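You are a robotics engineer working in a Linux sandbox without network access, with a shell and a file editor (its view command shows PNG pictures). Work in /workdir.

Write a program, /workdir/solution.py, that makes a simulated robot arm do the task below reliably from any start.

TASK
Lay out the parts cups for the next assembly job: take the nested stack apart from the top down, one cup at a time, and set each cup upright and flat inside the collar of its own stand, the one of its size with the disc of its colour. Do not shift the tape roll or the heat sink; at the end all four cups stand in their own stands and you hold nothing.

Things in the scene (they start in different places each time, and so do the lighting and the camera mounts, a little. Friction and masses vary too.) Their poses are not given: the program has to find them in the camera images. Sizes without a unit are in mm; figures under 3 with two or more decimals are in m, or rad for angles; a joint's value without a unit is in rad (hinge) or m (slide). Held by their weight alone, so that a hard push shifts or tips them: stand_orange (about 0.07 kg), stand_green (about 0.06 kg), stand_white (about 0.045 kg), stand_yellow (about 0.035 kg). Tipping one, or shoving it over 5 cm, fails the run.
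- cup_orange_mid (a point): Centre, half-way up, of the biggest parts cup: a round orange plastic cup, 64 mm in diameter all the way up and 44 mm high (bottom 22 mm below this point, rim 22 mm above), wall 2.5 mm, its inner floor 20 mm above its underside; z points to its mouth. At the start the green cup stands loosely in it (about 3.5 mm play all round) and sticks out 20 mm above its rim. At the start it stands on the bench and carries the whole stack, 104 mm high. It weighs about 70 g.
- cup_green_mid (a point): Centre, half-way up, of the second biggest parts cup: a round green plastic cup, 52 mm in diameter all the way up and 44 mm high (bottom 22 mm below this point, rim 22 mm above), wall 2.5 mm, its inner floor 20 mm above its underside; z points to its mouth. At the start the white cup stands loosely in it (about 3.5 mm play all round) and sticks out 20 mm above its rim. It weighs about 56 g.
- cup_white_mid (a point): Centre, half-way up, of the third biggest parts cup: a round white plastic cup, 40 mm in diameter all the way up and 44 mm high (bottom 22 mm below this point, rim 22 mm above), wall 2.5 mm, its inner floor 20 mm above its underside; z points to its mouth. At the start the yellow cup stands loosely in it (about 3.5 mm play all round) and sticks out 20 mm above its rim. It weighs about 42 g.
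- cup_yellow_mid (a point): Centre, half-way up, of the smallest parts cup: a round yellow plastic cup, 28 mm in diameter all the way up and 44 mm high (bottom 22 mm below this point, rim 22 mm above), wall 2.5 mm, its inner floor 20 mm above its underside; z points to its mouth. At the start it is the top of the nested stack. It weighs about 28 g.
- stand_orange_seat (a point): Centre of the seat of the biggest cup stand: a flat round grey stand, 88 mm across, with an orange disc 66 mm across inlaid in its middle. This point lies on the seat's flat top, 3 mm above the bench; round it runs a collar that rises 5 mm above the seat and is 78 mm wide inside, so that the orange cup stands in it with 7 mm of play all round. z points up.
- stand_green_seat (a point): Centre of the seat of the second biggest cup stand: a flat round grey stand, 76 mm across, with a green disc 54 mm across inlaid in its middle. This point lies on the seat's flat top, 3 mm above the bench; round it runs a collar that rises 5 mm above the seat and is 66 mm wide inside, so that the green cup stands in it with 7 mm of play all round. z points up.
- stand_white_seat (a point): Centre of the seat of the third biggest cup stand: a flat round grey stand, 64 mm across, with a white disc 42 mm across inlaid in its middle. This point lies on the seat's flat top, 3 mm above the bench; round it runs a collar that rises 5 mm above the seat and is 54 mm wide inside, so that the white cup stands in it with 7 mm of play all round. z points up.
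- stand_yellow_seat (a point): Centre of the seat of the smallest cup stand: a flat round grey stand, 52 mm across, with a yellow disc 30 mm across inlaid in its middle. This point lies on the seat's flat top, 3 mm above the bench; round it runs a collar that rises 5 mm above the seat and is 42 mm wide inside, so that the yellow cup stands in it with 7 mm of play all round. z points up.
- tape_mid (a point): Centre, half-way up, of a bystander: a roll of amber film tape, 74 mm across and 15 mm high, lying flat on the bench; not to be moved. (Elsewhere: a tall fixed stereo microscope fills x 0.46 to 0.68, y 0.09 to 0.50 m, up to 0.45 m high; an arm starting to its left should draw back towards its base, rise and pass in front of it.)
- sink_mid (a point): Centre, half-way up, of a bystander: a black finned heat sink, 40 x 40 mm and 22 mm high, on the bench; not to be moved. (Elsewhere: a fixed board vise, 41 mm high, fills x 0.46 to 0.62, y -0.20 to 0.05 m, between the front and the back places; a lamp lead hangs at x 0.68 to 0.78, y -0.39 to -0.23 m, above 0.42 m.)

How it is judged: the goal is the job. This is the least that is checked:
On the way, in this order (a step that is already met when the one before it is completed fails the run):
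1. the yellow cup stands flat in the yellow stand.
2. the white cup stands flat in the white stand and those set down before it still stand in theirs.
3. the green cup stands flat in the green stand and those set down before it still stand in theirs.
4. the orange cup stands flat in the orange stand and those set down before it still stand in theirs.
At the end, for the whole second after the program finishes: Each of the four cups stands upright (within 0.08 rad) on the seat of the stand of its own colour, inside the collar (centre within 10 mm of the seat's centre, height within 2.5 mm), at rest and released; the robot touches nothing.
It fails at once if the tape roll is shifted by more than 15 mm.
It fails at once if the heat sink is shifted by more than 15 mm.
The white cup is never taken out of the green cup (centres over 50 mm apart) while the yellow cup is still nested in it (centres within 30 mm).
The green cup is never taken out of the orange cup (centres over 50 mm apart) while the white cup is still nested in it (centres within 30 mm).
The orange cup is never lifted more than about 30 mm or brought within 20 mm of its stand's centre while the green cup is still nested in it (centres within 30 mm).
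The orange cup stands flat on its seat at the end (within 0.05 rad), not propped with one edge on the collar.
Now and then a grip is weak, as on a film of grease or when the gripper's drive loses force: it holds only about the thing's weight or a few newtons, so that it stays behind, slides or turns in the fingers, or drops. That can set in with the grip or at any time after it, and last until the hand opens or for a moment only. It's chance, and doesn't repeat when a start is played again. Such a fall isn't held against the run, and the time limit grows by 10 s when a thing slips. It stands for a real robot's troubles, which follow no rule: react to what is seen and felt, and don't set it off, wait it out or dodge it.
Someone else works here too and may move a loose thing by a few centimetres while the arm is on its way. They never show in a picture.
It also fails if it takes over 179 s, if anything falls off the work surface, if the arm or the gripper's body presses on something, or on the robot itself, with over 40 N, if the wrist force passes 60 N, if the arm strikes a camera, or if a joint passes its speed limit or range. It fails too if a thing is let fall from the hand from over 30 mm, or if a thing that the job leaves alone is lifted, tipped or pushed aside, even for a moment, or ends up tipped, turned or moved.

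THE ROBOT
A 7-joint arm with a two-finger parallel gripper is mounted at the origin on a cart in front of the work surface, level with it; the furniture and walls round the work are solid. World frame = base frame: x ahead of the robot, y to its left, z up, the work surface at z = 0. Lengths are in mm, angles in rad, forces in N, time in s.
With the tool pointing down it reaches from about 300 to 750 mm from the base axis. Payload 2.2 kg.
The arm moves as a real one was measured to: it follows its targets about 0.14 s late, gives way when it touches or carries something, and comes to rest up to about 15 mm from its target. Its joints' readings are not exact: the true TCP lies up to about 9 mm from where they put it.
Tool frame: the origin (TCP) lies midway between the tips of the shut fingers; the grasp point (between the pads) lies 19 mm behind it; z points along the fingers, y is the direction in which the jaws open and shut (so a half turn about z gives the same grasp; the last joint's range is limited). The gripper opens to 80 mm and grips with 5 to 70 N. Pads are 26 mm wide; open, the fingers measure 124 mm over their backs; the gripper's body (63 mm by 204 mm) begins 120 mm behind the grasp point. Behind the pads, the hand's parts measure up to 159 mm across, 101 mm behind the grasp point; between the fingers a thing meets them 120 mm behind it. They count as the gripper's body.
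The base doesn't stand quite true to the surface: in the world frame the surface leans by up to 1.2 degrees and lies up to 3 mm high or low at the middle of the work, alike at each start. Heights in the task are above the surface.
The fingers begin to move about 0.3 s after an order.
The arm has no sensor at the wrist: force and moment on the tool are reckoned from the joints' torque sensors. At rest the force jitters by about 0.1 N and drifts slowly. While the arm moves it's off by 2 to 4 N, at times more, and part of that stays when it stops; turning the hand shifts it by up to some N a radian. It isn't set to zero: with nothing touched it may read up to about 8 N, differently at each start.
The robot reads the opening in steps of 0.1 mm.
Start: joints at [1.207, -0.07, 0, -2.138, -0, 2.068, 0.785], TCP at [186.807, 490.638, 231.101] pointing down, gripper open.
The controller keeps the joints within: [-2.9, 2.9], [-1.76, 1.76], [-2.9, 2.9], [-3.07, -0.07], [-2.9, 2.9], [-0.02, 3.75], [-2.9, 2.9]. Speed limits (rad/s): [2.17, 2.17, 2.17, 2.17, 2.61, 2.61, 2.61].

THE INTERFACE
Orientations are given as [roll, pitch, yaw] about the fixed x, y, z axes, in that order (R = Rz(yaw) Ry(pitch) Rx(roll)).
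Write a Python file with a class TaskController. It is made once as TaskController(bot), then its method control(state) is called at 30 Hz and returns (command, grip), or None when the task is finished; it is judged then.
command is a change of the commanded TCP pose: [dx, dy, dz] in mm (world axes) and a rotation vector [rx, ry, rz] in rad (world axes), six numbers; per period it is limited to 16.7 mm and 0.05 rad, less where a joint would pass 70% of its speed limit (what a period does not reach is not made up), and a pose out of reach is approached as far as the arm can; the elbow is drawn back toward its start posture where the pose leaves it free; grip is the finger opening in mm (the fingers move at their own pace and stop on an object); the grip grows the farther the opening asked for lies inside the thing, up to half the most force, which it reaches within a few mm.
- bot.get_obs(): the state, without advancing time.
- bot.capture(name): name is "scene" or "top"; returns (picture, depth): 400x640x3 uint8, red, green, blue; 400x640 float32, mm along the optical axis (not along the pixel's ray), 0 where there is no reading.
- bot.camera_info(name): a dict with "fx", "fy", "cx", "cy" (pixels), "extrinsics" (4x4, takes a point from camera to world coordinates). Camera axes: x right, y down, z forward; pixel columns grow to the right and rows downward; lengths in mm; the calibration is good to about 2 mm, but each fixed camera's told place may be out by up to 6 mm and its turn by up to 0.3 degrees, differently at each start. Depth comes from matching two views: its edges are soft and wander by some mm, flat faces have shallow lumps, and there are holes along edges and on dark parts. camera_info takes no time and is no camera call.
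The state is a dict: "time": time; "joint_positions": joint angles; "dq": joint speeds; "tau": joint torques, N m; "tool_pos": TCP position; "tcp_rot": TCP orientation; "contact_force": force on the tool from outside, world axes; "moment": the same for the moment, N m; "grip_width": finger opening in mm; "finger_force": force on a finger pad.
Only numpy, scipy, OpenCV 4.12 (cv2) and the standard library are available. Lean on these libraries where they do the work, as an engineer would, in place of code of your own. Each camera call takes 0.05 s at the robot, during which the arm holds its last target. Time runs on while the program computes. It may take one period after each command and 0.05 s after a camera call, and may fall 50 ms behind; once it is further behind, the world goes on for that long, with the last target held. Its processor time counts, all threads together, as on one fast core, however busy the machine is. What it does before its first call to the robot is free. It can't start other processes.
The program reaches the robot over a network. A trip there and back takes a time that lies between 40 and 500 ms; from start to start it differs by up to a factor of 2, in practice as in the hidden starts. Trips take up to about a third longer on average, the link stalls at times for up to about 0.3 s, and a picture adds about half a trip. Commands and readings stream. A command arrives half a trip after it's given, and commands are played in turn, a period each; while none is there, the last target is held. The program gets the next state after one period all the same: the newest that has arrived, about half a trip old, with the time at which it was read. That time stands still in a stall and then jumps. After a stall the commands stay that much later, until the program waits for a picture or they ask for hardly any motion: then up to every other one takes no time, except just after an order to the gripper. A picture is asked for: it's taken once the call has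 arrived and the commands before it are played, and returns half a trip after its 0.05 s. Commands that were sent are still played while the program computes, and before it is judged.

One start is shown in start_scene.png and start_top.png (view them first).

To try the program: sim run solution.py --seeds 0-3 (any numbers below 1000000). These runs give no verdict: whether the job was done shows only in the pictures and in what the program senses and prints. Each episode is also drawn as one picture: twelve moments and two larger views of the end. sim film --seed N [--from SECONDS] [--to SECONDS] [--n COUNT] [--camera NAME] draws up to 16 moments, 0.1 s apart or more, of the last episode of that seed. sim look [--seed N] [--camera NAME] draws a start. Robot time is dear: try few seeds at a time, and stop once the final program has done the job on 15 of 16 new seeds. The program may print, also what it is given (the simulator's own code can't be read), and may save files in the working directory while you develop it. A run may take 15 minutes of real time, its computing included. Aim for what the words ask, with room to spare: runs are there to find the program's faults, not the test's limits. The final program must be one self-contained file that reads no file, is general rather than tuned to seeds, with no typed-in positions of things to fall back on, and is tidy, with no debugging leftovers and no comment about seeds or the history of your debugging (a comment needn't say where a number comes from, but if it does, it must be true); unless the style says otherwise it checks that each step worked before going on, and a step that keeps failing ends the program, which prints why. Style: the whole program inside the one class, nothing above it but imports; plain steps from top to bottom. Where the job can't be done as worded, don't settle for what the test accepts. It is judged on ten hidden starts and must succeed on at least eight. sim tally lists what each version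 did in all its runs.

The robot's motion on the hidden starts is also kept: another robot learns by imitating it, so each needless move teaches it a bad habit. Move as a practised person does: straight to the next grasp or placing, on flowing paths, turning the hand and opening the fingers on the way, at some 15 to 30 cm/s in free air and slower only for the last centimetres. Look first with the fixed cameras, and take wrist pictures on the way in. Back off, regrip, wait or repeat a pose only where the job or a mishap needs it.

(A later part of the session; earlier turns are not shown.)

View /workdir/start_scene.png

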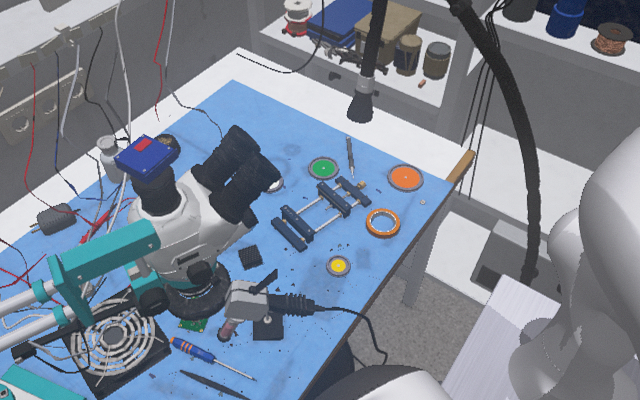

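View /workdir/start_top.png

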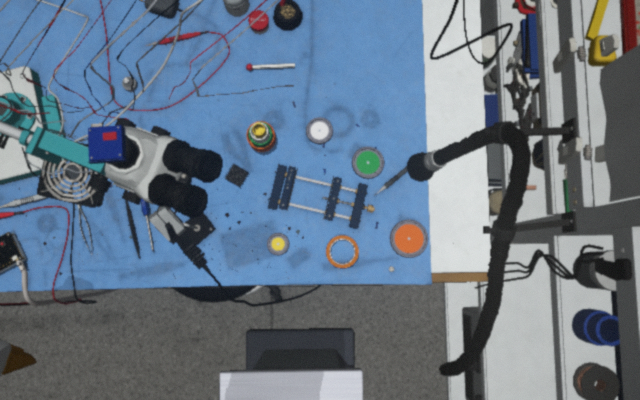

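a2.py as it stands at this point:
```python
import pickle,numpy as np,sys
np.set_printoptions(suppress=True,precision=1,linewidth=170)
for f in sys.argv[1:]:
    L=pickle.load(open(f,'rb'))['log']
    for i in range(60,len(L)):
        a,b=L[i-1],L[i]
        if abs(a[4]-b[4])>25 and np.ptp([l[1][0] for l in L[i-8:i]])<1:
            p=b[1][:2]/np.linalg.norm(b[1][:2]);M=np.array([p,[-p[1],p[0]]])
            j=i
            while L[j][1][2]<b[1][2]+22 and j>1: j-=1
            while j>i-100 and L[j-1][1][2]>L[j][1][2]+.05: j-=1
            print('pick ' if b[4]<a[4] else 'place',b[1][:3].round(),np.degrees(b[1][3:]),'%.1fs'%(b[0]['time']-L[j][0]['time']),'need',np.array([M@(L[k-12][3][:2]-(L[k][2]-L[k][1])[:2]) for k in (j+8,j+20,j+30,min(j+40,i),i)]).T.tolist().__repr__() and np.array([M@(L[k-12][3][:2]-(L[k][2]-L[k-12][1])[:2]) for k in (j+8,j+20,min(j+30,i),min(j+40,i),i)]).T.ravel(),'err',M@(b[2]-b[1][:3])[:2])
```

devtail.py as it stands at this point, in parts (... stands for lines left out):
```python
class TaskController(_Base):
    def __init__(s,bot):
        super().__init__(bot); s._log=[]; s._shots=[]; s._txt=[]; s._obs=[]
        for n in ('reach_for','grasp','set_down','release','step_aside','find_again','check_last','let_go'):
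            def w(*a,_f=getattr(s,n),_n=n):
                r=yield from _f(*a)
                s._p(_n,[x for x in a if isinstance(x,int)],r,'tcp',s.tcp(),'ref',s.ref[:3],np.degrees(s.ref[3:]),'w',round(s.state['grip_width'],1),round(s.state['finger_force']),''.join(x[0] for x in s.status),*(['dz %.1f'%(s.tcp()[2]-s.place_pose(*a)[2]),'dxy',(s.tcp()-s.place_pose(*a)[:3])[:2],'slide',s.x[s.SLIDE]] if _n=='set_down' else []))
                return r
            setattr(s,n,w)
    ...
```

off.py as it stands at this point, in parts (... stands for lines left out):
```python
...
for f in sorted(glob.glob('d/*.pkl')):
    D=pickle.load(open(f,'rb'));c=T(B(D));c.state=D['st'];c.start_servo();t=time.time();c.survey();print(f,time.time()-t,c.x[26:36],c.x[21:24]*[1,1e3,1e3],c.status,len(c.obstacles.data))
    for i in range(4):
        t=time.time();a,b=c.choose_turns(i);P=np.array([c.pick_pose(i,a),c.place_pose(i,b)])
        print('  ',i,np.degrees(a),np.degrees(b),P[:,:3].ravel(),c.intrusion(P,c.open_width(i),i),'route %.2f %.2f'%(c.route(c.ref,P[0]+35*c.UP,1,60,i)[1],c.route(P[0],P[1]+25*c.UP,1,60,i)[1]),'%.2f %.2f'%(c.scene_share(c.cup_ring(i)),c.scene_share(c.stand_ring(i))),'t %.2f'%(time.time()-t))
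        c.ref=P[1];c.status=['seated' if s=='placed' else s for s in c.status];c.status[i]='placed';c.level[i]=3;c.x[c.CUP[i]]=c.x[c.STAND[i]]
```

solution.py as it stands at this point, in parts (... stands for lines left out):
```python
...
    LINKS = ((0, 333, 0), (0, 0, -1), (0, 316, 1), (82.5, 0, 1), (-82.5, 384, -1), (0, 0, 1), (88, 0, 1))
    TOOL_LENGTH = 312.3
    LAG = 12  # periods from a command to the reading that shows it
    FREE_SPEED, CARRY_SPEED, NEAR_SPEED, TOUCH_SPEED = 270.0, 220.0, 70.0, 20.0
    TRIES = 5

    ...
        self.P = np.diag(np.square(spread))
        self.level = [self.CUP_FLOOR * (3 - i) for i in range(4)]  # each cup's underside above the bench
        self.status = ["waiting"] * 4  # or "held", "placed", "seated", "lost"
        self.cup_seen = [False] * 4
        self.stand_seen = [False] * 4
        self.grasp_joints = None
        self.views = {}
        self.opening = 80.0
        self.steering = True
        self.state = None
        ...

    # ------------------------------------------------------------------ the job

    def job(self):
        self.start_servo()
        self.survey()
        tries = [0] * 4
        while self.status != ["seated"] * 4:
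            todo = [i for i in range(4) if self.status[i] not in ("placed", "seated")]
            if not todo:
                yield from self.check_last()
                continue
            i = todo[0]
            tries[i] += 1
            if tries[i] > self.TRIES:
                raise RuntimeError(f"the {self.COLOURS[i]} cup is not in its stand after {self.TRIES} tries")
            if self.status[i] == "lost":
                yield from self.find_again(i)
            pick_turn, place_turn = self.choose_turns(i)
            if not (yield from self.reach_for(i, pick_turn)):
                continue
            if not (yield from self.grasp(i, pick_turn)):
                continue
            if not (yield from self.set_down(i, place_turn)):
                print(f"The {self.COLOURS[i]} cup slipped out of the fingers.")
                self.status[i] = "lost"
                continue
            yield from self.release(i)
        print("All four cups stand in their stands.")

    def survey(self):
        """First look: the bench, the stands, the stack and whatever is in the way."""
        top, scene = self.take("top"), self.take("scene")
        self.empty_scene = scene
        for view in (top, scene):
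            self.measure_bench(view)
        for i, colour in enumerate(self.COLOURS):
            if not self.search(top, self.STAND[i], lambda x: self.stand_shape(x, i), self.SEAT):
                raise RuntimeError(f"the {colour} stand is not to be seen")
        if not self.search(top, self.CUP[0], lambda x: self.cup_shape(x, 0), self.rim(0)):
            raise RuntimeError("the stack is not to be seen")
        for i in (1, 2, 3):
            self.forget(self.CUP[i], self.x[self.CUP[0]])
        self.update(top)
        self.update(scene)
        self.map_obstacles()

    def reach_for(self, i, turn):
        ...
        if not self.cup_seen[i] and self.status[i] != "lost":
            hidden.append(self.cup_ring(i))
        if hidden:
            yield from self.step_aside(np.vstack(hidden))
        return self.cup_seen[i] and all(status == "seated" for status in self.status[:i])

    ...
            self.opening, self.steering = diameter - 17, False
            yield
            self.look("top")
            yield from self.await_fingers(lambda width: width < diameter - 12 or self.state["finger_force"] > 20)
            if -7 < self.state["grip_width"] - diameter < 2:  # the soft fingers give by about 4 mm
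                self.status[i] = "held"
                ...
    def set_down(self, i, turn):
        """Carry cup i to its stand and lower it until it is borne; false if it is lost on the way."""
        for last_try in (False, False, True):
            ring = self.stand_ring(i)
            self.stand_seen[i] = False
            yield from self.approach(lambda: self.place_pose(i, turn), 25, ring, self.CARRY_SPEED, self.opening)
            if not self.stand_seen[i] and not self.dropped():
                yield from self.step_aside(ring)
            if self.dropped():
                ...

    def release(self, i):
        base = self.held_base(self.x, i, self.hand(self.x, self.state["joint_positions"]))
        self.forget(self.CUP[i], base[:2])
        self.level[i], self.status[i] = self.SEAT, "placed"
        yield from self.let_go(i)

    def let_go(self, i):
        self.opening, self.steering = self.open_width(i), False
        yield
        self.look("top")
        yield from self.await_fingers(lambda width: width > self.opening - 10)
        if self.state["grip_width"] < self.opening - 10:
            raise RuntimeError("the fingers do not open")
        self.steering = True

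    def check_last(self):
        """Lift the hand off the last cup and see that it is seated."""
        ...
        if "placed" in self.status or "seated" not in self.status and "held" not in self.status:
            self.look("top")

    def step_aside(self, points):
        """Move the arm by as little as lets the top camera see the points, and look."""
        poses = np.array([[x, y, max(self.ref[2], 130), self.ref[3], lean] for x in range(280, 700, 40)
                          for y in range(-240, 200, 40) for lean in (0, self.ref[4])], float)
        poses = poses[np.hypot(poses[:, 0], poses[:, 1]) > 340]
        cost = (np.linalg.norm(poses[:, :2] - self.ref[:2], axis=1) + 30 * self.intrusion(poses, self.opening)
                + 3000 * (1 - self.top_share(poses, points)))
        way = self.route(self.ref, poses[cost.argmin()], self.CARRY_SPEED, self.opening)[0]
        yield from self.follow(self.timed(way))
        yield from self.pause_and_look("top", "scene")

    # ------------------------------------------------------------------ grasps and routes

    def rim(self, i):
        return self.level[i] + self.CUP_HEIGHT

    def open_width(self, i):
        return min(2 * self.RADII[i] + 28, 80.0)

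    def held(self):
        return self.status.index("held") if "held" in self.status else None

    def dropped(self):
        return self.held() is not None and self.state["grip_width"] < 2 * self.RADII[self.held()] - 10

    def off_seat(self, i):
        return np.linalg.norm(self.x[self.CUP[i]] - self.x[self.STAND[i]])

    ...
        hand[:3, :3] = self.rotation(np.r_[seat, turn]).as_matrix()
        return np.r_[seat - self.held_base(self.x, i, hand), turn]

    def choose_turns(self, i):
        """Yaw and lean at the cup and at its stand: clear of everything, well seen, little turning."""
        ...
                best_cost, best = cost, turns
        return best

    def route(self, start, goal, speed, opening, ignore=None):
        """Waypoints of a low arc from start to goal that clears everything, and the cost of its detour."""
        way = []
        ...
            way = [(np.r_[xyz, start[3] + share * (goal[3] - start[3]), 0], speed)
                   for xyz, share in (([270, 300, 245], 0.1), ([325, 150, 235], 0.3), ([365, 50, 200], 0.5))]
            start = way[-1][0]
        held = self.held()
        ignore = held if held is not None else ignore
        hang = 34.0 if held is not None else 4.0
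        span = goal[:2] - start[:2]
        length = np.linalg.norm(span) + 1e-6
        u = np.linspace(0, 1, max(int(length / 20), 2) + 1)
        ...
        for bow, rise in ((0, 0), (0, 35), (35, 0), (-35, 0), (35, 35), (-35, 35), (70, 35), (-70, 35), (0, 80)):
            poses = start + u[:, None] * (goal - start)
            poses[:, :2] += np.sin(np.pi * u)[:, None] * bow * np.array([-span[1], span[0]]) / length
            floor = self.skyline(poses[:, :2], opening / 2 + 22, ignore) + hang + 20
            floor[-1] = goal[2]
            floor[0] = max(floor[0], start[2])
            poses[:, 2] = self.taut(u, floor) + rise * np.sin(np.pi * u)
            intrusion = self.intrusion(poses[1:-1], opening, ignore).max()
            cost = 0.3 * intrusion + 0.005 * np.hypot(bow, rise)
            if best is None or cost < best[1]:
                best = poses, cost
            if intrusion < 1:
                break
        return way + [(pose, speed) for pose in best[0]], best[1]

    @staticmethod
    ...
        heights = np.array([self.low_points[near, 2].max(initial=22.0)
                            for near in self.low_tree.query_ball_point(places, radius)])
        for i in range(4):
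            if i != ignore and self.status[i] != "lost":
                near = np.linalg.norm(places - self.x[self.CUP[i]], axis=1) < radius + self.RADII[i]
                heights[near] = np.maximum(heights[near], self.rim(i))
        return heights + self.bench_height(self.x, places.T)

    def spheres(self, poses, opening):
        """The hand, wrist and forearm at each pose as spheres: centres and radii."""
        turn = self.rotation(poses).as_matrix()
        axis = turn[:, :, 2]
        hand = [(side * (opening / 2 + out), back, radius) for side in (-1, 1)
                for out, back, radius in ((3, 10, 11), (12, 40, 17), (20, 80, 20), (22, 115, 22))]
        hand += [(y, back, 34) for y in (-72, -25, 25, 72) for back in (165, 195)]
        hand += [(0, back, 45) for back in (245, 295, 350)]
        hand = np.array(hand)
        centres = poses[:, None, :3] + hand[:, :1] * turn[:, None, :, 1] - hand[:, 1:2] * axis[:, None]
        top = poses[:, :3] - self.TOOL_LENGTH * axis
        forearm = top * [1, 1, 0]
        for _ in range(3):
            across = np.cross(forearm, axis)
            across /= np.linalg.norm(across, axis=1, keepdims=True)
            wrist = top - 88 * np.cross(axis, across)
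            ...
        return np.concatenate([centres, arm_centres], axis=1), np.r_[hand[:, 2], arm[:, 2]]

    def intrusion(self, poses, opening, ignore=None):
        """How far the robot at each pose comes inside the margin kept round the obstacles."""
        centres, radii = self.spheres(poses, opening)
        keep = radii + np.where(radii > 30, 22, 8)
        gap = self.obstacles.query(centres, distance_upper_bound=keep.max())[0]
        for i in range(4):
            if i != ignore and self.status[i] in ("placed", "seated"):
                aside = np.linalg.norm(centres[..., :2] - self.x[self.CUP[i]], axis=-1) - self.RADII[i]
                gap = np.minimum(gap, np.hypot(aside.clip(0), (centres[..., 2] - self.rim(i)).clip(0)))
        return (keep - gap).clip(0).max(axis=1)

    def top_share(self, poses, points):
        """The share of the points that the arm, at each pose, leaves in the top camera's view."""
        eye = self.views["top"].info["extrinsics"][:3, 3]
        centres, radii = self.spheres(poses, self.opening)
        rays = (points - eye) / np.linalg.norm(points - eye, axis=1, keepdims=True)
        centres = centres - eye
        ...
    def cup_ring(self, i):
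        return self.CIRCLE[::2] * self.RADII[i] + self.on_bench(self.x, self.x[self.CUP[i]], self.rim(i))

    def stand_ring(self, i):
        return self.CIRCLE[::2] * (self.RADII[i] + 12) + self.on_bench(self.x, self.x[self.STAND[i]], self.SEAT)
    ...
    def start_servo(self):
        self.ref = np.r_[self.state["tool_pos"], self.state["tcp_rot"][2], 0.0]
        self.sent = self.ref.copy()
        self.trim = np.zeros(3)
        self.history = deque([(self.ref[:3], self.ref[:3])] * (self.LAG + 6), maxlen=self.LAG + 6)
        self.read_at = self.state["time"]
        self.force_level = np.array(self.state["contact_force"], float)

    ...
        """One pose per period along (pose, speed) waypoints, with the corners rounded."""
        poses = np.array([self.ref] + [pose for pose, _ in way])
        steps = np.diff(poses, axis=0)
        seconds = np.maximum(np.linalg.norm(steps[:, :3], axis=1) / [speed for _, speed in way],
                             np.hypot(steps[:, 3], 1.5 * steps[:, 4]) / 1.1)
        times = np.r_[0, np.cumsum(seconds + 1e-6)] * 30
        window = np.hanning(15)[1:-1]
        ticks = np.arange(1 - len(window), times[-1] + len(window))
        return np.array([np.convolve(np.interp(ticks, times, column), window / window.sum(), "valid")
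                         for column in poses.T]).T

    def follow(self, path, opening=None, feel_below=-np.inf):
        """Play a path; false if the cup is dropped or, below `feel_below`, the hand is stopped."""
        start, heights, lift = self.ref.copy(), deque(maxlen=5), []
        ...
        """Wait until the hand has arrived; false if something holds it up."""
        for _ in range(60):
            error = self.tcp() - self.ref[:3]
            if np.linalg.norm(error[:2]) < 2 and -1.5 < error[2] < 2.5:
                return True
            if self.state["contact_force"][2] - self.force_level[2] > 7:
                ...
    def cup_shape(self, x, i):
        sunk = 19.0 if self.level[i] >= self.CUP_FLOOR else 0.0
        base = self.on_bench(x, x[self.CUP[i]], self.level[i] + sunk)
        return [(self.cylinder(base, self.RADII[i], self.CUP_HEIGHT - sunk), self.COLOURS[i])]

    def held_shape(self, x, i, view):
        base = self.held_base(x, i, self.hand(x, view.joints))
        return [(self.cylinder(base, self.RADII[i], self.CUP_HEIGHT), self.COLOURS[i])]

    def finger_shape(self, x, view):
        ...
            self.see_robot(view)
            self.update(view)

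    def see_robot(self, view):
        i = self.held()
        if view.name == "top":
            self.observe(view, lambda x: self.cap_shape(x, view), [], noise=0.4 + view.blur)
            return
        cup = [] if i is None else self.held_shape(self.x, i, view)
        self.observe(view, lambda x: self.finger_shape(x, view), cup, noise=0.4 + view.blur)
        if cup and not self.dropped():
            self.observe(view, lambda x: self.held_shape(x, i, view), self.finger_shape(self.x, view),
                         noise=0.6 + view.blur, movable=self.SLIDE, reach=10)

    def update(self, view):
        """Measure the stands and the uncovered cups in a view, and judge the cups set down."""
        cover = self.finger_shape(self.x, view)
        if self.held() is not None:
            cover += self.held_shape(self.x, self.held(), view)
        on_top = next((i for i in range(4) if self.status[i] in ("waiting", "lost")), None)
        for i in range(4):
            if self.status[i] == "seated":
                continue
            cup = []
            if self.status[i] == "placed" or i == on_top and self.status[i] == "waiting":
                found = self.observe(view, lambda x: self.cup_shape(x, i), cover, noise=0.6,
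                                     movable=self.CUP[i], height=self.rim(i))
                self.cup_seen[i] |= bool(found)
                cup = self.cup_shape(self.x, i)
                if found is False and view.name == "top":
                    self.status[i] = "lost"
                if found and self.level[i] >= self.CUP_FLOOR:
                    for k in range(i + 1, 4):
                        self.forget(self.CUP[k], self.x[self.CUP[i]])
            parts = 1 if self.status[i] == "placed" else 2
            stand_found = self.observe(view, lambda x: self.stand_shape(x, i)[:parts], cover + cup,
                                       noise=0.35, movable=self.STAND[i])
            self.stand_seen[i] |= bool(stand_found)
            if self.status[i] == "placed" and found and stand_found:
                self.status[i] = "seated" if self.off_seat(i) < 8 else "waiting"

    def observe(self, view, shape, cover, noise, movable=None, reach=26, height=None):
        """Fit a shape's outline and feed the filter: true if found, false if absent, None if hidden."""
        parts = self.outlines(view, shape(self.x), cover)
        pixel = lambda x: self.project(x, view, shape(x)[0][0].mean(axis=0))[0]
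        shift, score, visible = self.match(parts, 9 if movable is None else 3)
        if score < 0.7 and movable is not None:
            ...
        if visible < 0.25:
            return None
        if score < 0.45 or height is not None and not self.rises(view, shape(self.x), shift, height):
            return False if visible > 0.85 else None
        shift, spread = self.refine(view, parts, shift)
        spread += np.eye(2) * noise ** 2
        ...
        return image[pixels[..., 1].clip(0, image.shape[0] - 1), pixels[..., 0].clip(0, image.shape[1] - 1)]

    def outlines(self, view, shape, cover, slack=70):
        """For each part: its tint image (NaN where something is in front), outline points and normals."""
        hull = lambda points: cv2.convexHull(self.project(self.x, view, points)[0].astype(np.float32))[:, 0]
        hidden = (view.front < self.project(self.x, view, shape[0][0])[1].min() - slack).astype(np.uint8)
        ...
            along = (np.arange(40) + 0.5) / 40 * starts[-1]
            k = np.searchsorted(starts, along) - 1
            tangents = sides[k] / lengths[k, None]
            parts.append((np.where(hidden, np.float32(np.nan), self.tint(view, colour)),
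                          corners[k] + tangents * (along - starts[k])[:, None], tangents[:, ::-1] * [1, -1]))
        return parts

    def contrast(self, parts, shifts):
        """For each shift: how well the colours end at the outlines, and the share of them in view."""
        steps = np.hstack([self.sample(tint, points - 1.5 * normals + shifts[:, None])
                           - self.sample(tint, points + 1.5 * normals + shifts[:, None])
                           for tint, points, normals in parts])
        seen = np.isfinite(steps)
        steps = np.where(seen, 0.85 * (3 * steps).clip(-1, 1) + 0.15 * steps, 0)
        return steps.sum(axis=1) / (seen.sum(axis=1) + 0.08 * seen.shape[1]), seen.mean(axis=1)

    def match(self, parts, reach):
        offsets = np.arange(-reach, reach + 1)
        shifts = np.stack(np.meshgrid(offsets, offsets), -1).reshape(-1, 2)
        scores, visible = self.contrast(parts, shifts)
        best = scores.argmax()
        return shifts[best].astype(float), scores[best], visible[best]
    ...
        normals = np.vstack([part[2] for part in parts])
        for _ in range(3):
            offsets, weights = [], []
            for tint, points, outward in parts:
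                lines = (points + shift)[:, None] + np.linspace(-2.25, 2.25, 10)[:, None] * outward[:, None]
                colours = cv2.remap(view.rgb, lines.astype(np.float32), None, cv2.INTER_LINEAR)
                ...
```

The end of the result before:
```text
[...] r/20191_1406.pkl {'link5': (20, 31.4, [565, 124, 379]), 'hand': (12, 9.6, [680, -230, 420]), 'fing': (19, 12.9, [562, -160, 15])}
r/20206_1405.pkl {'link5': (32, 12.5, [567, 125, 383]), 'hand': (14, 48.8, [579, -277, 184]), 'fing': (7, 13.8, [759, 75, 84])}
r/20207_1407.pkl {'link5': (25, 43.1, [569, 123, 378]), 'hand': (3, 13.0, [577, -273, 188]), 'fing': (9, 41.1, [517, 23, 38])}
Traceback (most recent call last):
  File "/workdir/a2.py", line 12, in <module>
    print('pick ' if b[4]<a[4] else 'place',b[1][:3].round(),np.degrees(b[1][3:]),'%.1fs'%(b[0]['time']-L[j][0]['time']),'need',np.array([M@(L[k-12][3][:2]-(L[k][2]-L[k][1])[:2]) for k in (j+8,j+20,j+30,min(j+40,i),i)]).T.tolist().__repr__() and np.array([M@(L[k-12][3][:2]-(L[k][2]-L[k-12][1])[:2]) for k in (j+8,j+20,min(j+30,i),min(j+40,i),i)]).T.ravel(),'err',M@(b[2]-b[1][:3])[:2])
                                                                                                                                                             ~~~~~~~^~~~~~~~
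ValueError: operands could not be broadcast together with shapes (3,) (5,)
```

```bash
cd /workdir; cat > a2.py <<'E'
import pickle,numpy as np,sys
np.set_printoptions(suppress=True,precision=1,linewidth=170,sign=' ',floatmode='fixed')
for f in sys.argv[1:]:
    L=pickle.load(open(f,'rb'))['log']
    for i in range(60,len(L)):
        a,b=L[i-1],L[i]
        if abs(a[4]-b[4])>25 and np.ptp([l[1][0] for l in L[i-8:i]])<1:
            p=b[1][:2]/np.linalg.norm(b[1][:2]);M=np.array([p,[-p[1],p[0]]])
            j=i
            while L[j][1][2]<b[1][2]+22 and j>1: j-=1
            N=np.array([M@(L[k-12][3][:2]-(L[k][2][:2]-L[k-12][1][:2])) for k in (j+4,j+14,min(j+24,i),min(j+34,i),i)]).T
            print('pick ' if b[4]<a[4] else 'place',b[1][:3].round(),np.degrees(b[1][3:]),'%.1fs'%(b[0]['time']-L[j][0]['time']),'need',N[0],N[1],'err',M@(b[2]-b[1][:3])[:2])
E
python3 a2.py r/20*.pkl
```

```text
pick  [ 612.0 -174.0   92.0] [ 60.0 -17.0] 2.5s need [ 0.8  3.5  3.2  3.4  1.5] [-6.3 -8.9 -9.4 -8.9 -8.9] err [ 1.5  0.0]
place [ 680.0   59.0   30.0] [120.0 -17.0] 1.4s need [ 6.4  7.5  9.1  9.3  9.5] [-13.8  -8.5  -7.7  -7.8  -7.4] err [-1.0 -0.4]
pick  [ 613.0 -175.0   69.0] [ 120.0    0.0] 2.0s need [-3.2  1.4  3.3  6.0  9.1] [ -9.1  -9.4 -10.0 -10.6 -11.4] err [-1.8  0.4]
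place [ 442.0 -260.0   28.0] [ 120.0    0.0] 1.3s need [-1.9  1.5  3.7  5.7  5.9] [-6.1 -7.0 -7.2 -7.4 -7.3] err [-3.5  0.3]
pick  [ 613.0 -175.0   49.0] [ 120.0    0.0] 1.0s need [  5.7   9.0  10.4   9.7   9.7] [-9.4 -9.3 -8.9 -8.9 -8.9] err [-1.8 -0.4]
place [691.0 -79.0  31.0] [ 120.0    0.0] 1.2s need [  6.5  10.9  11.0  10.8  10.9] [-9.9 -9.7 -9.3 -9.0 -8.9] err [-0.8 -0.7]
pick  [ 621.0 -176.0   18.0] [ 120.0    0.0] 1.7s need [-1.4  3.6  6.1  8.6  9.3] [-3.1 -3.3 -3.3 -3.5 -3.9] err [-1.9  0.4]
place [ 440.0   34.0   19.0] [ 120.0    0.0] 1.3s need [ 4.0  3.3  4.2  4.0  3.4] [-2.2 -2.1 -2.7 -2.9 -3.0] err [ 0.4  0.5]
pick  [ 677.0   54.0   92.0] [105.0 -13.0] 1.4s need [ 6.6  5.6  6.2  6.9  6.8] [ 0.5 -5.8 -5.6 -5.4 -5.6] err [-0.9  0.4]
place [ 602.0 -161.0   34.0] [ 90.0 -13.0] 1.3s need [ 0.5  1.0  1.9  1.9  1.9] [-2.2 -3.3 -4.3 -5.2 -5.6] err [-0.5  1.9]
pick  [ 685.0   53.0   72.0] [135.0 -13.0] 2.7s need [ 16.1   7.7  11.7  11.6   1.8] [ 1.8 -9.6 -6.9 -4.3 -1.2] err [ 3.7 -0.2]
place [ 447.0 -261.0   30.0] [150.0 -13.0] 1.3s need [ 0.3  1.1  2.8  3.5  4.0] [-7.1 -7.6 -7.5 -7.7 -7.8] err [-1.9  0.5]
pick  [ 681.0   57.0   53.0] [135.0 -17.0] 1.2s need [  7.9   8.9  10.4   9.3   8.3] [-4.1 -2.6 -1.7 -0.7 -0.8] err [ 0.3 -1.8]
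place [ 434.0   19.0   28.0] [135.0 -17.0] 1.4s need [-1.6  0.7  3.4  4.6  5.8] [-2.6 -2.1 -1.4 -0.4  0.1] err [-3.2 -1.6]
pick  [ 681.0   57.0   23.0] [135.0 -21.0] 1.1s need [ 11.0  13.6  14.5  11.3  11.3] [-0.9 -2.4 -3.4 -4.0 -4.0] err [ 1.4  1.3]
place [695.0 -83.0  24.0] [135.0 -21.0] 1.2s need [  8.6  11.5  12.5  10.7  10.5] [-4.5 -4.7 -4.9 -5.0 -5.2] err [ 1.0  0.4]
pick  [ 457.0 -264.0   92.0] [ 75.0  21.0] 1.0s need [  7.8   9.6   9.9  10.1  10.1] [-7.6 -6.5 -6.3 -6.2 -6.2] err [-1.9  0.2]
place [ 689.0   61.0   35.0] [-45.0  21.0] 1.2s need [ 11.1   8.8   9.3   8.0   7.9] [ 0.1 -2.1 -5.7 -6.3 -7.0] err [ 0.0  2.7]
pick  [ 459.0 -265.0   67.0] [-45.0   0.0] 1.5s need [ 7.8  5.6  7.3  8.0  8.8] [-2.9 -2.9 -2.7 -2.9 -3.0] err [-1.9  0.2]
place [ 440.0   22.0   27.0] [-45.0   0.0] 1.4s need [ 3.7  4.7  6.7  7.7  8.0] [-0.1 -1.4 -2.2 -2.7 -3.2] err [-2.1  1.3]
pick  [ 461.0 -262.0   47.0] [-45.0   0.0] 1.3s need [  5.7   8.4   8.2  10.0   9.7] [-2.8 -2.7 -2.7 -2.8 -3.0] err [-1.8  0.4]
place [691.0 -68.0  31.0] [-45.0   0.0] 1.2s need [  5.2   8.1  10.8  10.5  10.1] [-6.9 -6.3 -5.6 -5.4 -5.3] err [-1.1 -0.7]
pick  [ 472.0 -262.0   16.0] [-60.0   0.0] 1.8s need [-2.2  3.0  5.3  8.1  9.3] [-2.0 -2.2 -2.0 -2.4 -3.2] err [-1.6  0.8]
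place [ 620.0 -190.0   21.0] [-60.0   0.0] 1.2s need [  6.3   8.4  11.2  10.7  10.7] [-7.1 -7.6 -7.3 -7.0 -7.0] err [-1.5 -0.2]
pick  [ 435.0   22.0   86.0] [ 105.0    0.0] 1.3s need [ 5.3  2.7  1.6  0.8  0.6] [-4.0 -3.9 -3.3 -2.6 -2.5] err [ 1.7 -0.9]
place [ 475.0 -268.0   30.0] [ 105.0    0.0] 1.2s need [ 6.2  8.6  9.5  9.0  8.7] [-6.3 -6.1 -6.3 -7.1 -7.4] err [-0.8  1.4]
pick  [ 435.0   22.0   66.0] [ 120.0    0.0] 2.3s need [-2.5  0.7  3.3  5.5  9.3] [-1.5 -1.7 -2.6 -2.9 -3.8] err [-1.9  0.6]
place [687.0 -72.0  31.0] [ 120.0    0.0] 1.2s need [  4.6   6.0  10.1  10.3  10.3] [-7.8 -8.5 -8.1 -7.7 -7.5] err [-2.7 -0.5]
pick  [ 443.0   21.0   46.0] [ 120.0    0.0] 2.3s need [-0.6  2.3  3.9  5.7  9.4] [-2.8 -2.5 -3.3 -3.4 -3.5] err [-1.9  0.1]
place [ 613.0 -179.0   31.0] [ 120.0    0.0] 1.2s need [  5.3   6.8  10.6  11.2  11.1] [-3.6 -4.3 -4.7 -5.0 -4.9] err [-3.1  0.6]
pick  [ 451.0   17.0   19.0] [120.0 -17.0] 1.9s need [-0.7  2.7  5.0  7.2  9.7] [-0.6 -1.3 -1.5 -1.4 -1.5] err [-2.0  0.0]
place [ 686.0   60.0   25.0] [135.0 -17.0] 1.2s need [ 4.3  5.5  9.4  9.3  9.0] [-7.2 -8.0 -9.0 -9.4 -9.4] err [-1.9  1.3]
```

```bash
cd /workdir; cat > ed.py <<'E'
import re
s=open('solution.py').read()
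def R(a,b):
    global s
    assert s.count(a)==1,(s.count(a),a)
    s=s.replace(a,b)
def M(name,new):
    "replace a whole method"
    global s
    m=re.search(r'^    def %s\(.*?(?=^\n*    (?:def |@|# ---|# A shape)|\Z)'%name,s,re.S|re.M)
    assert m,name
    s=s[:m.start()]+new.strip('\n')+'\n'+s[m.end():]
def save(): open('solution.py','w').write(s)
E
cat > e1.py <<'E'
from ed import *
R("FREE_SPEED, CARRY_SPEED, NEAR_SPEED, TOUCH_SPEED = 270.0, 220.0, 70.0, 20.0","SHORTFALL = 7.5  # how far friction keeps the hand inward of its target while it goes down\n    FREE_SPEED, CARRY_SPEED, LIFT_SPEED, NEAR_SPEED, TOUCH_SPEED = 270.0, 220.0, 130.0, 70.0, 20.0")
R("        self.grasp_joints = None\n","        self.grasp_joints = None\n        self.pick_turn = self.place_turn = None  # (yaw, lean) at the cup and at its stand\n")
M('job','''
    def job(self):
        self.start_servo()
        self.survey()
        tries = [0] * 4
        while self.status != ["seated"] * 4:
            todo = [i for i in range(4) if self.status[i] not in ("placed", "seated")]
            if not todo:
                yield from self.check_placed()
                continue
            i = todo[0]
            tries[i] += 1
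            if tries[i] > self.TRIES:
                raise RuntimeError(f"the {self.COLOURS[i]} cup is not in its stand after {self.TRIES} tries")
            if self.status[i] == "lost":
                yield from self.find_again(i)
            self.choose_turns(i)
            if not (yield from self.reach_for(i)):
                continue
            if not (yield from self.grasp(i)):
                print(f"The fingers missed the {self.COLOURS[i]} cup.")
                self.status[i] = "lost"
                continue
            if not (yield from self.set_down(i)):
                print(f"The {self.COLOURS[i]} cup slipped out of the fingers.")
                self.status[i] = "lost"
                continue
            yield from self.release(i)
        print("All four cups stand in their stands.")
''')
R('''        self.update(top)
        self.update(scene)
''','''        for view in (top, scene):
            for i in (1, 2, 3):
                self.observe(view, lambda x: self.stand_shape(x, i), [], noise=0.35)
            self.update(view)
''')
M('reach_for','''
    def reach_for(self, i):
        """Bring the open hand towards cup i; true if the cup is there and those before it are seated."""
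        self.cup_found[i] = None
        hover = self.pick_pose(i, self.pick_turn) + self.UP * (self.grip_depth(i, self.pick_turn) + 18)
        yield from self.approach(hover, self.cup_ring(i), 0.6, self.FREE_SPEED, self.open_width(i))
        if "placed" in self.status:
            yield from self.check_placed()
        if not self.cup_found[i] and self.status[i] == "waiting":
            yield from self.step_aside(self.cup_ring(i))
        if not self.cup_found[i]:
            self.status[i] = "lost"
        return self.status[:i + 1] == ["seated"] * i + ["waiting"]
''')
M('grasp','''
    def grasp(self, i):
        """Lower the fingers round cup i and shut them; true if they hold it."""
        self.pick_turn = self.clear_turn(self.pick_pose, i, self.pick_turn)
        goal = self.pick_pose(i, self.pick_turn)
        hover = goal + self.UP * (self.grip_depth(i, self.pick_turn) + 18)
        descent = [(goal + 10 * self.UP, self.NEAR_SPEED), (goal, 40.0)]
        if not (yield from self.go_down(hover, self.FREE_SPEED, descent)) or not (yield from self.settle()):
            return False
        diameter = 2 * self.RADII[i]
        yield from self.move_fingers(diameter - 17, lambda width: width < diameter - 12 or self.state["finger_force"] > 20)
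        if not -7 < self.state["grip_width"] - diameter < 2:  # the soft fingers give by about 4 mm
            yield from self.let_go(i)
            return False
        self.status[i] = "held"
        self.grasp_joints = np.array(self.state["joint_positions"])
        self.forget(self.SLIDE, [0, 0], 1.0)
        return True
''')
M('set_down','''
    def set_down(self, i):
        """Carry cup i to its stand and lower it until it is borne; false if it is lost on the way."""
        self.stand_found[i] = None
        hover = self.place_pose(i, self.place_turn) + 25 * self.UP
        yield from self.approach(hover, self.stand_ring(i), 0.25, self.CARRY_SPEED, self.opening)
        for last_try in (False, True):
            if self.stand_found[i] is False and not self.dropped():
                yield from self.step_aside(self.stand_ring(i, 30))
            if self.dropped():
                return False
            self.place_turn = self.clear_turn(self.place_pose, i, self.place_turn)
            goal = self.place_pose(i, self.place_turn)
            descent = [(goal + 11 * self.UP, self.NEAR_SPEED), (goal - 18 * self.UP, self.TOUCH_SPEED)]
            yield from self.go_down(goal + 25 * self.UP, self.CARRY_SPEED, descent)
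            if self.dropped():
                return False
            if self.tcp()[2] < goal[2] + 3.5 or last_try:
                return True
            print(f"The {self.COLOURS[i]} cup met something above its seat.")
            self.stand_found[i] = False
''')
R("self.forget(self.CUP[i], base[:2])","self.forget(self.CUP[i], base[:2], 2.5)")
M('let_go','''
    def let_go(self, i):
        wide = self.open_width(i)
        yield from self.move_fingers(wide, lambda width: width > wide - 10)
        if self.state["grip_width"] < wide - 10:
            raise RuntimeError("the fingers do not open")
''')
M('check_last','''
    def check_placed(self):
        """Get the hand out of the way of a cup that was set down and see that it is seated."""
        i = self.status.index("placed")
        if not self.needs_top(i) and np.linalg.norm(self.ref[:2] - self.x[self.CUP[i]]) < 20:
            yield from self.follow(self.timed([(self.ref + 60 * self.UP, self.LIFT_SPEED)]))
            yield from self.pause_and_look("scene")
        if self.status[i] == "placed":
            yield from self.step_aside(np.vstack([self.cup_ring(i), self.stand_ring(i)]))
        if self.status[i] == "placed":
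            self.status[i] = "lost"
''')
M('approach','''
    def approach(self, hover, target, share, speed, opening):
        """Travel towards a hover pose and look, at the last moment, at the target and at any cup just set down.

        The look is from the hover pose if the scene camera sees that share of the target. If not, it is from
        where the arm still leaves it in the top camera's view, and the approach ends there.
        """
        blind = self.scene_share(target) < share
        pending = [self.cup_ring(k) for k in range(4) if self.status[k] == "placed" and self.needs_top(k)]
        if blind and not pending and self.top_share(self.ref[None], target)[0] > 0.85 and "placed" not in self.status \\
                and np.linalg.norm(hover[:2] - self.ref[:2]) < 170:
            self.update(self.views["top"])
            return
        if blind or any(self.top_share(hover[None], ring)[0] < 0.85 for ring in pending):
            stop = self.vantage(np.vstack(pending + [target] * int(blind)), hover)
            yield from self.travel(stop, speed, opening)
            yield from self.pause_and_look("top")
            if blind:
                if "placed" in self.status or not self.calibrated:
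                    self.look("scene")
                return
        yield from self.travel(hover, speed, opening)
        yield from self.pause_and_look("scene")
        if "placed" in self.status or not self.calibrated:
            self.look("top")
''')
M('step_aside','''
    def step_aside(self, points):
        """Move the arm by as little as lets the top camera see the points, and look."""
        yield from self.travel(self.vantage(points, self.ref), self.CARRY_SPEED, self.opening)
        yield from self.pause_and_look("top", "scene")

    def vantage(self, points, goal):
        """A pose on or near the way to the goal at which the top camera sees the points."""
        way = [pose for pose, _ in self.route(self.ref, goal, 1, self.opening)[0]]
        grid = np.array([[x, y, max(goal[2], 125), goal[3], lean] for x in range(280, 710, 30)
                         for y in range(-240, 200, 30) for lean in {0.0, goal[4]}], float)
        poses = np.vstack([way, grid[np.hypot(grid[:, 0], grid[:, 1]) > 340]])
        before, after = (np.linalg.norm(poses[:, :3] - pose[:3], axis=1) for pose in (self.ref, goal))
        cost = before + 1.5 * after + 3000 * (1 - self.top_share(poses, points)) + 1000 * (before < 60)
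        cost[len(way):] += 60 + 30 * self.intrusion(poses[len(way):], self.opening)
        return poses[cost.argmin()]
''')
R('''    def off_seat(self, i):''','''    def needs_top(self, i):
        """Whether cup i can be checked only from above; from the side, white on grey does not show."""
        return self.COLOURS[i] == "white" or self.scene_share(self.cup_ring(i)) < 0.8

    def off_seat(self, i):''')
M('choose_turns','''
    def turn_costs(self, pose_of, i, leans):
        """For each lean and yaw: the cost of coming near things, of a poor view and of leaning."""
        poses = np.array([pose_of(i, (0, lean)) for lean in leans]).repeat(len(self.YAWS), axis=0)
        poses[:, 3] = np.tile(self.YAWS, len(leans))
        intrusion = np.maximum(*(self.intrusion(poses + up * self.UP, self.open_width(i), i) for up in (0, 40)))
        sight = poses[0, :2] - self.views["scene"].info["extrinsics"][:2, 3]
        cost = 0.3 * intrusion + 0.8 * np.sin(poses[:, 3] - np.arctan2(sight[1], sight[0])) ** 2 + 1.5 * abs(poses[:, 4])
        return cost.reshape(len(leans), -1)

    def choose_turns(self, i):
        """Yaw and lean at the cup and at its stand. The lean is the same at both, so the cup stays upright."""
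        yaws, leans, opening = self.YAWS, self.LEANS, self.open_width(i)
        total = (self.turn_costs(self.pick_pose, i, leans)[:, :, None] + 0.5 * abs(yaws - self.ref[3])[:, None]
                 + self.turn_costs(self.place_pose, i, leans)[:, None, :] + 0.5 * abs(yaws[:, None] - yaws))
        least = np.inf
        for flat in np.argsort(total, axis=None)[:10]:
            lean, first, second = np.unravel_index(flat, total.shape)
            cost = total[lean, first, second]
            if cost >= least:
                break
            turns = (yaws[first], leans[lean]), (yaws[second], leans[lean])
            pick, place = self.pick_pose(i, turns[0]) + 35 * self.UP, self.place_pose(i, turns[1]) + 25 * self.UP
            cost += self.route(self.ref, pick, 1, opening)[1] + self.route(pick, place, 1, opening, i)[1]
            if cost < least:
                least, (self.pick_turn, self.place_turn) = cost, turns

    def clear_turn(self, pose_of, i, turn):
        """The planned turn, or a better yaw if the target has since been moved towards something."""
        if self.intrusion(pose_of(i, turn)[None], self.open_width(i), i)[0] < 5:
            return turn
        cost = self.turn_costs(pose_of, i, [turn[1]])[0] + 1.5 * abs(self.YAWS - turn[0])
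        return self.YAWS[cost.argmin()], turn[1]
''')
R('''    TRIES = 5
''','''    YAWS = np.radians(np.arange(-60, 166, 15))
    LEANS = np.radians([0, -9, -13, -17, -21, 9, 15, 21])
    TRIES = 5
''')
R("def route(self, start, goal, speed, opening, ignore=None):","def route(self, start, goal, speed, opening, carried=None):")
R('''        held = self.held()
        ignore = held if held is not None else ignore
        hang = 34.0 if held is not None else 4.0
''','''        hang = 4.0 if carried is None else 34.0
''')
R("self.skyline(poses[:, :2], opening / 2 + 22, ignore)","self.skyline(poses[:, :2], opening / 2 + 22, carried)")
R("opening, ignore).max()","opening, carried).max()")
R("        return way + [(pose, speed) for pose in best[0]], best[1]","        return way + [(best[0][0], self.LIFT_SPEED)] + [(pose, speed) for pose in best[0][1:]], best[1]")
R("self.route(self.ref, goal, 1, self.opening)[0]]","self.route(self.ref, goal, 1, self.opening, self.held())[0]]")
M('way_down','')
R('''if i != ignore and self.status[i] != "lost":''','''if i != ignore:''')
R('''    def spheres(self, poses, opening):
        """The hand, wrist and forearm at each pose as spheres: centres and radii."""
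''','''    def arm(self, poses):
        """At each pose, with the elbow upright: the wrist, its axis, the forearm's direction, the elbow's angle."""
        axis = self.rotation(poses).as_matrix()[:, :, 2]
        top = poses[:, :3] - self.TOOL_LENGTH * axis
        forearm = top * [1, 1, 0]
        upper, lower = np.hypot(316, 82.5), np.hypot(384, 82.5)
        for _ in range(3):
            across = np.cross(forearm, axis)
            across /= np.linalg.norm(across, axis=1, keepdims=True)
            wrist = top - 88 * np.cross(axis, across)
            out, up = np.hypot(wrist[:, 0], wrist[:, 1]), wrist[:, 2] - 333
            elbow = np.arccos(np.clip((out ** 2 + up ** 2 - upper ** 2 - lower ** 2) / (2 * upper * lower), -1, 1))
            slope = (np.arctan2(up, out) - np.arctan2(upper * np.sin(elbow), lower + upper * np.cos(elbow))
                     - np.arctan2(82.5, 384))
            forearm = np.c_[wrist[:, :2] * (np.cos(slope) / out)[:, None], np.sin(slope)]
        return wrist, across, forearm, elbow

    def spheres(self, poses, opening):
''')
M('spheres','''
    def spheres(self, poses, opening):
        """The hand, wrist and forearm at each pose as spheres: centres, radii and margins to keep."""
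        hand = [(0, side * (opening / 2 + out), -back, radius, margin) for side in (-1, 1)
                for out, back, radius, margin in ((3, 10, 11, 8), (12, 40, 17, 8), (20, 80, 20, 15), (22, 115, 22, 20))]
        hand += [(x, y, -back, 26, 24) for x in (-10, 10) for y in (-80, -27, 27, 80) for back in (158, 192)]
        hand = np.array(hand + [(0, 0, -back, 45, 22) for back in (245, 295, 350)])
        hand_centres = poses[:, None, :3] + hand[:, :3] @ self.rotation(poses).as_matrix().transpose(0, 2, 1)
        wrist, across, forearm, _ = self.arm(poses)
        arm = np.array([(0, 0, 52, 22), (45, 0, 50, 22), (85, 0, 50, 22), (95, 70, 36, 22), (85, 140, 38, 22),
                        (45, 215, 58, 22), (0, 290, 64, 22), (0, 380, 70, 22)])
        arm_centres = wrist[:, None] + arm[:, :1] * across[:, None] - arm[:, 1:2] * forearm[:, None]
        return np.concatenate([hand_centres, arm_centres], axis=1), *np.r_[hand[:, -2:], arm[:, -2:]].T
''')
R('''        centres, radii = self.spheres(poses, opening)
        keep = radii + np.where(radii > 30, 22, 8)
''','''        centres, radii, margins = self.spheres(poses, opening)
        keep = radii + margins
''')
R("return (keep - gap).clip(0).max(axis=1)","overreach = 100 * (0.45 - self.arm(poses)[3]).clip(0)\n        return (keep - gap).clip(0).max(axis=1) + overreach")
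R("comes inside the margin kept round the obstacles.","comes inside its margins to the obstacles and to full stretch.")
R("centres, radii = self.spheres(poses, self.opening)","centres, radii, _ = self.spheres(poses, self.opening)")
M('stand_ring','''
    def stand_ring(self, i, wider=0):
        radius = self.RADII[i] + 12 + wider
        return self.CIRCLE[::2] * radius + self.on_bench(self.x, self.x[self.STAND[i]], self.SEAT)
''')
R("        self.trim = np.zeros(3)\n","        self.trim = np.zeros(3)\n        self.expect_shortfall(0.0)\n")
M('command','''
    def expect_shortfall(self, shortfall):
        """The hand is about to go down or up, and the joints' friction will change sides."""
        self.shortfall, self.unproven = shortfall, self.LAG + 4

    def command(self):
        """The step to the reference pose, trimmed for the offset that the arm shows along its quiet axes."""
        self.unproven -= 1
        if self.steering and self.state["time"] > self.read_at:
            tcp, outward = self.tcp(), np.r_[self.ref[:2], 0] / np.linalg.norm(self.ref[:2])
            expected = self.state["tool_pos"] - tcp + self.shortfall * outward
            quiet = 1 / (1 + (np.ptp([ref for ref, _ in self.history], axis=0) / 6) ** 4)
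            extra = quiet * (self.history[-self.LAG][1] - tcp - expected)
            if self.unproven > 0:
                extra -= outward * (outward @ extra)
            self.trim += 0.18 * (expected + extra.clip(-15, 15) - self.trim)
        self.read_at = self.state["time"]
        target = self.ref + np.r_[self.trim, 0, 0]
        step = np.r_[target[:3] - self.sent[:3], (self.rotation(target) * self.rotation(self.sent).inv()).as_rotvec()]
        self.sent = target
        self.history.append((self.ref[:3].copy(), target[:3]))
        return step
''')
R('''        seconds = np.maximum(np.linalg.norm(steps[:, :3], axis=1) / [speed for _, speed in way],
                             np.hypot(steps[:, 3], 1.5 * steps[:, 4]) / 1.1)
''','''        seconds = np.max([np.linalg.norm(steps[:, :3], axis=1) / [speed for _, speed in way],
                          np.hypot(steps[:, 3], 1.5 * steps[:, 4]) / 1.1, abs(np.diff(self.arm(poses)[3])) / 1.15], axis=0)
''')
R('''    def follow(self''','''    def travel(self, goal, speed, opening):
        self.expect_shortfall(0.0)
        yield from self.follow(self.timed(self.route(self.ref, goal, speed, opening, self.held())[0]), opening)

    def go_down(self, hover, speed, descent):
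        """One flowing move from wherever the hand is, through the hover pose, into a guarded descent."""
        way = [(hover - 6 * self.UP, 40.0)]
        if np.linalg.norm((hover - self.ref) * [1, 1, 0, 100, 100]) > 12:
            way = self.route(self.ref, hover + 6 * self.UP, speed, self.opening, self.held())[0] + [(way[0][0], 25.0)]
        path = self.timed(way + descent)
        on_way = np.flatnonzero(np.linalg.norm(path[:, :2] - hover[:2], axis=1) > 12)
        arrival = on_way[-1] if len(on_way) else 0
        if not (yield from self.follow(path[:arrival])):
            return False
        self.expect_shortfall(self.SHORTFALL)
        return (yield from self.follow(path[arrival:], feel_below=hover[2] - 4))

    def follow(self''')
R("np.linalg.norm(error[:2]) < 2 and","np.linalg.norm(error[:2]) < 2.8 and")
M('await_fingers','''
    def move_fingers(self, opening, done):
        """Order an opening and wait for done(width); the wait is used for a look from above."""
        self.opening, self.steering = opening, False
        yield
        self.look("top")
        for _ in range(50):
            if done(self.state["grip_width"]):
                break
            yield
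        self.steering = True
        self.expect_shortfall(0.0)
''')
R('''        self.cup_seen = [False] * 4
        self.stand_seen = [False] * 4
''','''        self.cup_found, self.stand_found = [None] * 4, [None] * 4  # true, false, or None while hidden
        self.seen_robot = set()
''')
R('''    def held(self):''','''    @property
    def calibrated(self):
        return len(self.seen_robot) == 2

    def held(self):''')
M('see_robot','''
    def see_robot(self, view):
        i = self.held()
        cup = [] if i is None else self.held_shape(self.x, i, view)
        shape = self.cap_shape if view.name == "top" else self.finger_shape
        if self.observe(view, lambda x: shape(x, view), cup if view.name == "scene" else [], noise=0.4 + view.blur):
            self.seen_robot.add(view.name)
        if cup and view.name == "scene" and not self.dropped():
            self.observe(view, lambda x: self.held_shape(x, i, view),
                         self.finger_shape(self.x, view) + self.stand_shape(self.x, i),
                         noise=0.6 + view.blur, movable=self.SLIDE, reach=8)
''')
M('update','''
    def update(self, view):
        """Measure the next cup and its stand in a view, and judge the cups that were set down."""
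        cover = self.finger_shape(self.x, view)
        if self.held() is not None:
            cover += self.held_shape(self.x, self.held(), view)
        for i, status in enumerate(list(self.status)):
            if status == "seated":
                continue
            cup, shape = None, []
            if status == "waiting" or status == "placed" and (view.name == "top" or not self.needs_top(i)):
                cup = self.observe(view, lambda x: self.cup_shape(x, i), cover, movable=self.CUP[i], height=self.rim(i),
                                   noise=1.5 if self.cup_shape(self.x, i)[0][1] == "white" else 0.6)
                shape = self.cup_shape(self.x, i)
                if cup is not None:
                    self.cup_found[i] = cup
                if cup and self.level[i] >= self.CUP_FLOOR:
                    for k in range(i + 1, 4):
                        self.forget(self.CUP[k], self.x[self.CUP[i]])
            parts = 1 if self.level[i] == self.SEAT and status != "held" else 2
            stand = self.observe(view, lambda x: self.stand_shape(x, i)[:parts], cover + shape,
                                 noise=0.35, movable=self.STAND[i])
            if stand is not None:
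                self.stand_found[i] = stand
            if status == "placed" and cup and stand:
                self.status[i] = "seated" if self.off_seat(i) < 8 else "waiting"
            elif cup is False and view.name == "top":
                self.status[i] = "lost"
            if status in ("waiting", "lost"):
                break
''')
R('''        return [(self.cylinder(base, self.RADII[i], self.CUP_HEIGHT - sunk), self.COLOURS[i])]''','''        colour = "white" if i == 1 and self.level[i] == self.SEAT else self.CUP_TINTS[i]
        return [(self.cylinder(base, self.RADII[i], self.CUP_HEIGHT - sunk), colour)]''')
R("self.CUP_HEIGHT), self.COLOURS[i])]","self.CUP_HEIGHT), self.CUP_TINTS[i])]")
R('''    RADII =''','''    CUP_TINTS = ("yellow", "grey", "green", "orange")  # a white wall is grey unless the light falls on it
    RADII =''')
R('''            parts.append((np.where(hidden, np.float32(np.nan), self.tint(view, colour)),
                          corners[k] + tangents * (along - starts[k])[:, None], tangents[:, ::-1] * [1, -1]))''','''            parts.append((np.where(hidden, np.float32(np.nan), self.tint(view, colour)),
                          corners[k] + tangents * (along - starts[k])[:, None], tangents[:, ::-1] * [1, -1], colour))''')
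M('contrast','''
    def contrast(self, parts, shifts):
        """For each shift: how well the colours end at the outlines, and the share of them that can show it."""
        steps = []
        for tint, points, normals, colour in parts:
            inside, outside = (self.sample(tint, points + side * normals + shifts[:, None]) for side in (-1.5, 1.5))
            grey_on_grey = (colour == "grey") & (np.minimum(inside, outside) > 0.75)
            steps.append(np.where(grey_on_grey, np.nan, inside - outside))
        steps = np.hstack(steps)
        seen = np.isfinite(steps)
        steps = np.where(seen, 0.85 * (3 * steps).clip(-1, 1) + 0.15 * steps, 0)
        return steps.sum(axis=1) / (seen.sum(axis=1) + 0.08 * seen.shape[1]), seen.mean(axis=1)
''')
R("for tint, points, outward in parts:","for tint, points, outward, _ in parts:")
R("outline points and normals.","outline, normals and colour.")
R("return False if visible > 0.85 else None","return False if visible > (0.85 if height else 0.35) else None")
save()
E
python3 e1.py && python3 - <<'E'
import re
s=open('/workdir/solution.py').read()
s=re.sub(r'\n\n\n+(    [d@#])',r'\n\n\1',s);open('/workdir/solution.py','w').write(s)
s=open('/workdir/devtail.py').read()
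s=s.replace("'check_last','let_go'","'check_placed'").replace("s.place_pose(*a)","s.place_pose(a[0],s.place_turn)").replace("'release',","")
s=s.replace("np.degrees(s.ref[3:]),","np.degrees(s.ref[3:]).round(),")
open('/workdir/devtail.py','w').write(s)
E
sed -i 's/a,b=c.choose_turns(i);/c.choose_turns(i);a,b=c.pick_turn,c.place_turn;/' off.py; OMP_NUM_THREADS=1 python3 off.py
```

```text
d/p0_880.pkl 0.7408382892608643 [ 679.5   61.7  441.4 -256.9  690.5  -76.   438.8   38.   610.7 -170. ] [-0.1 11.2  1.2] ['waiting', 'waiting', 'waiting', 'waiting'] 12824
   0 [ 60. -17.] [120. -17.] [ 610.7 -170.    92.3  679.5   61.7   36.4] [0. 0.] route 0.00 0.00 1.00 0.00 t 0.08
   1 [120.   0.] [120.   0.] [ 610.7 -170.    68.5  441.4 -256.9   29.5] [0. 0.] route 0.00 0.00 1.00 1.00 t 0.08
   2 [120.   0.] [120.   0.] [ 610.7 -170.    48.5  690.5  -76.    32.6] [0. 0.] route 0.00 0.00 1.00 0.50 t 0.08
   3 [120.   0.] [120.   0.] [ 610.7 -170.    17.5  438.8   38.    18.9] [0. 0.] route 0.00 0.00 1.00 1.00 t 0.08
d/p1_881.pkl 0.5807583332061768 [ 614.  -181.8  446.2 -260.1  433.7   19.3  695.8  -82.1  676.5   55.5] [ 0.4 13.7 -6.5] ['waiting', 'waiting', 'waiting', 'waiting'] 12364
   0 [105. -13.] [ 90. -13.] [ 676.5   55.5   92.   614.  -181.8   35.7] [0.  1.4] route 0.00 0.18 0.00 1.00 t 0.13
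   1 [120. -13.] [150. -13.] [ 675.9   52.    72.   446.2 -260.1   33.9] [0. 0.] route 0.19 0.00 0.00 1.00 t 0.17
   2 [135. -17.] [135. -17.] [675.9  52.   52.9 433.7  19.3  32.8] [0. 0.] route 0.00 0.00 0.00 1.00 t 0.05
   3 [120. -17.] [135. -17.] [675.9  52.   21.9 695.8 -82.1  26.1] [0. 0.] route 0.00 0.00 0.17 0.50 t 0.06
d/p2_879.pkl 0.4370744228363037 [ 460.6 -255.   689.4  -69.1  615.3 -176.1  687.9   64.   436.2   25.3] [-0.9 13.  -0.2] ['waiting', 'waiting', 'waiting', 'waiting'] 12882
   0 [120.   0.] [120.   0.] [ 436.2   25.3   85.5  460.6 -255.    28.9] [0. 0.] route 0.00 0.00 1.00 1.00 t 0.04
   1 [120.   0.] [120.   0.] [436.2  25.5  65.5 689.4 -69.1  31.9] [0. 0.] route 0.00 0.00 1.00 0.50 t 0.04
   2 [120.   0.] [120.   0.] [ 436.2   25.5   45.5  615.3 -176.1   30.9] [0. 0.] route 0.00 0.00 1.00 1.00 t 0.04
   3 [120. -17.] [135. -17.] [436.2  25.5  18.3 687.9  64.   24.6] [0.  0.1] route 0.00 0.10 1.00 0.33 t 0.04
d/p3_877.pkl 0.5902488231658936 [ 687.7   63.7  439.7   22.3  690.1  -67.9  617.6 -188.8  455.9 -260.2] [-0.   9.4 -2.3] ['waiting', 'waiting', 'waiting', 'waiting'] 12376
   0 [75. 21.] [-60.  21.] [ 455.9 -260.2   92.1  687.7   63.7   36.6] [0.  1.5] route 0.00 0.00 1.00 0.00 t 0.04
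   1 [-60.   0.] [-60.   0.] [ 455.9 -260.2   67.5  439.7   22.3   29.7] [0. 0.] route 0.00 0.00 1.00 1.00 t 0.04
   2 [-60.   0.] [-60.   0.] [ 455.9 -260.2   47.5  690.1  -67.9   32.2] [0. 0.] route 0.00 0.00 1.00 0.58 t 0.04
   3 [-60.  -9.] [-60.  -9.] [ 455.9 -260.2   18.5  617.6 -188.8   22.9] [0. 0.] route 0.00 0.00 1.00 1.00 t 0.04
d/p4_916.pkl 0.25568270683288574 [ 443.2   26.1  693.2  -74.   609.5 -176.1  682.5   55.   454.4 -251. ] [-0.7 10.2 -4.7] ['waiting', 'waiting', 'waiting', 'waiting'] 13057
   0 [105.   0.] [105.   0.] [ 454.4 -251.    87.1  443.2   26.1   28.6] [0. 0.] route 0.00 0.00 1.00 1.00 t 0.03
   1 [105.   0.] [120.   0.] [ 454.9 -251.2   67.1  693.2  -74.    31.7] [0. 0.] route 0.00 0.00 1.00 0.17 t 0.03
   2 [120.   0.] [120.   0.] [ 454.9 -251.2   47.1  609.5 -176.1   31.3] [0. 0.] route 0.00 0.00 1.00 1.00 t 0.04
   3 [105.  21.] [-45.  21.] [ 454.9 -251.2   20.7  682.5   55.    24.6] [0. 0.] route 0.00 0.00 1.00 0.00 t 0.05
d/p5_919.pkl 0.3381822109222412 [ 615.  -174.2  446.2   29.7  679.2   54.6  449.  -261.6  683.1  -63. ] [-0.8  9.  -7.1] ['waiting', 'waiting', 'waiting', 'waiting'] 12866
   0 [120.   0.] [120.   0.] [ 683.1  -63.    88.1  615.  -174.2   31.3] [0. 0.] route 0.00 0.00 0.42 1.00 t 0.03
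   1 [120.   0.] [120.   0.] [683.1 -63.1  68.1 446.2  29.7  28.3] [0. 0.] route 0.00 0.00 0.33 1.00 t 0.03
   2 [120. -17.] [120. -17.] [683.1 -63.1  51.9 679.2  54.6  34. ] [0. 0.] route 0.00 0.00 0.17 0.08 t 0.03
   3 [120.   0.] [120.   0.] [ 683.1  -63.1   17.1  449.  -261.6   19.4] [0. 0.] route 0.00 0.00 0.25 1.00 t 0.03
```

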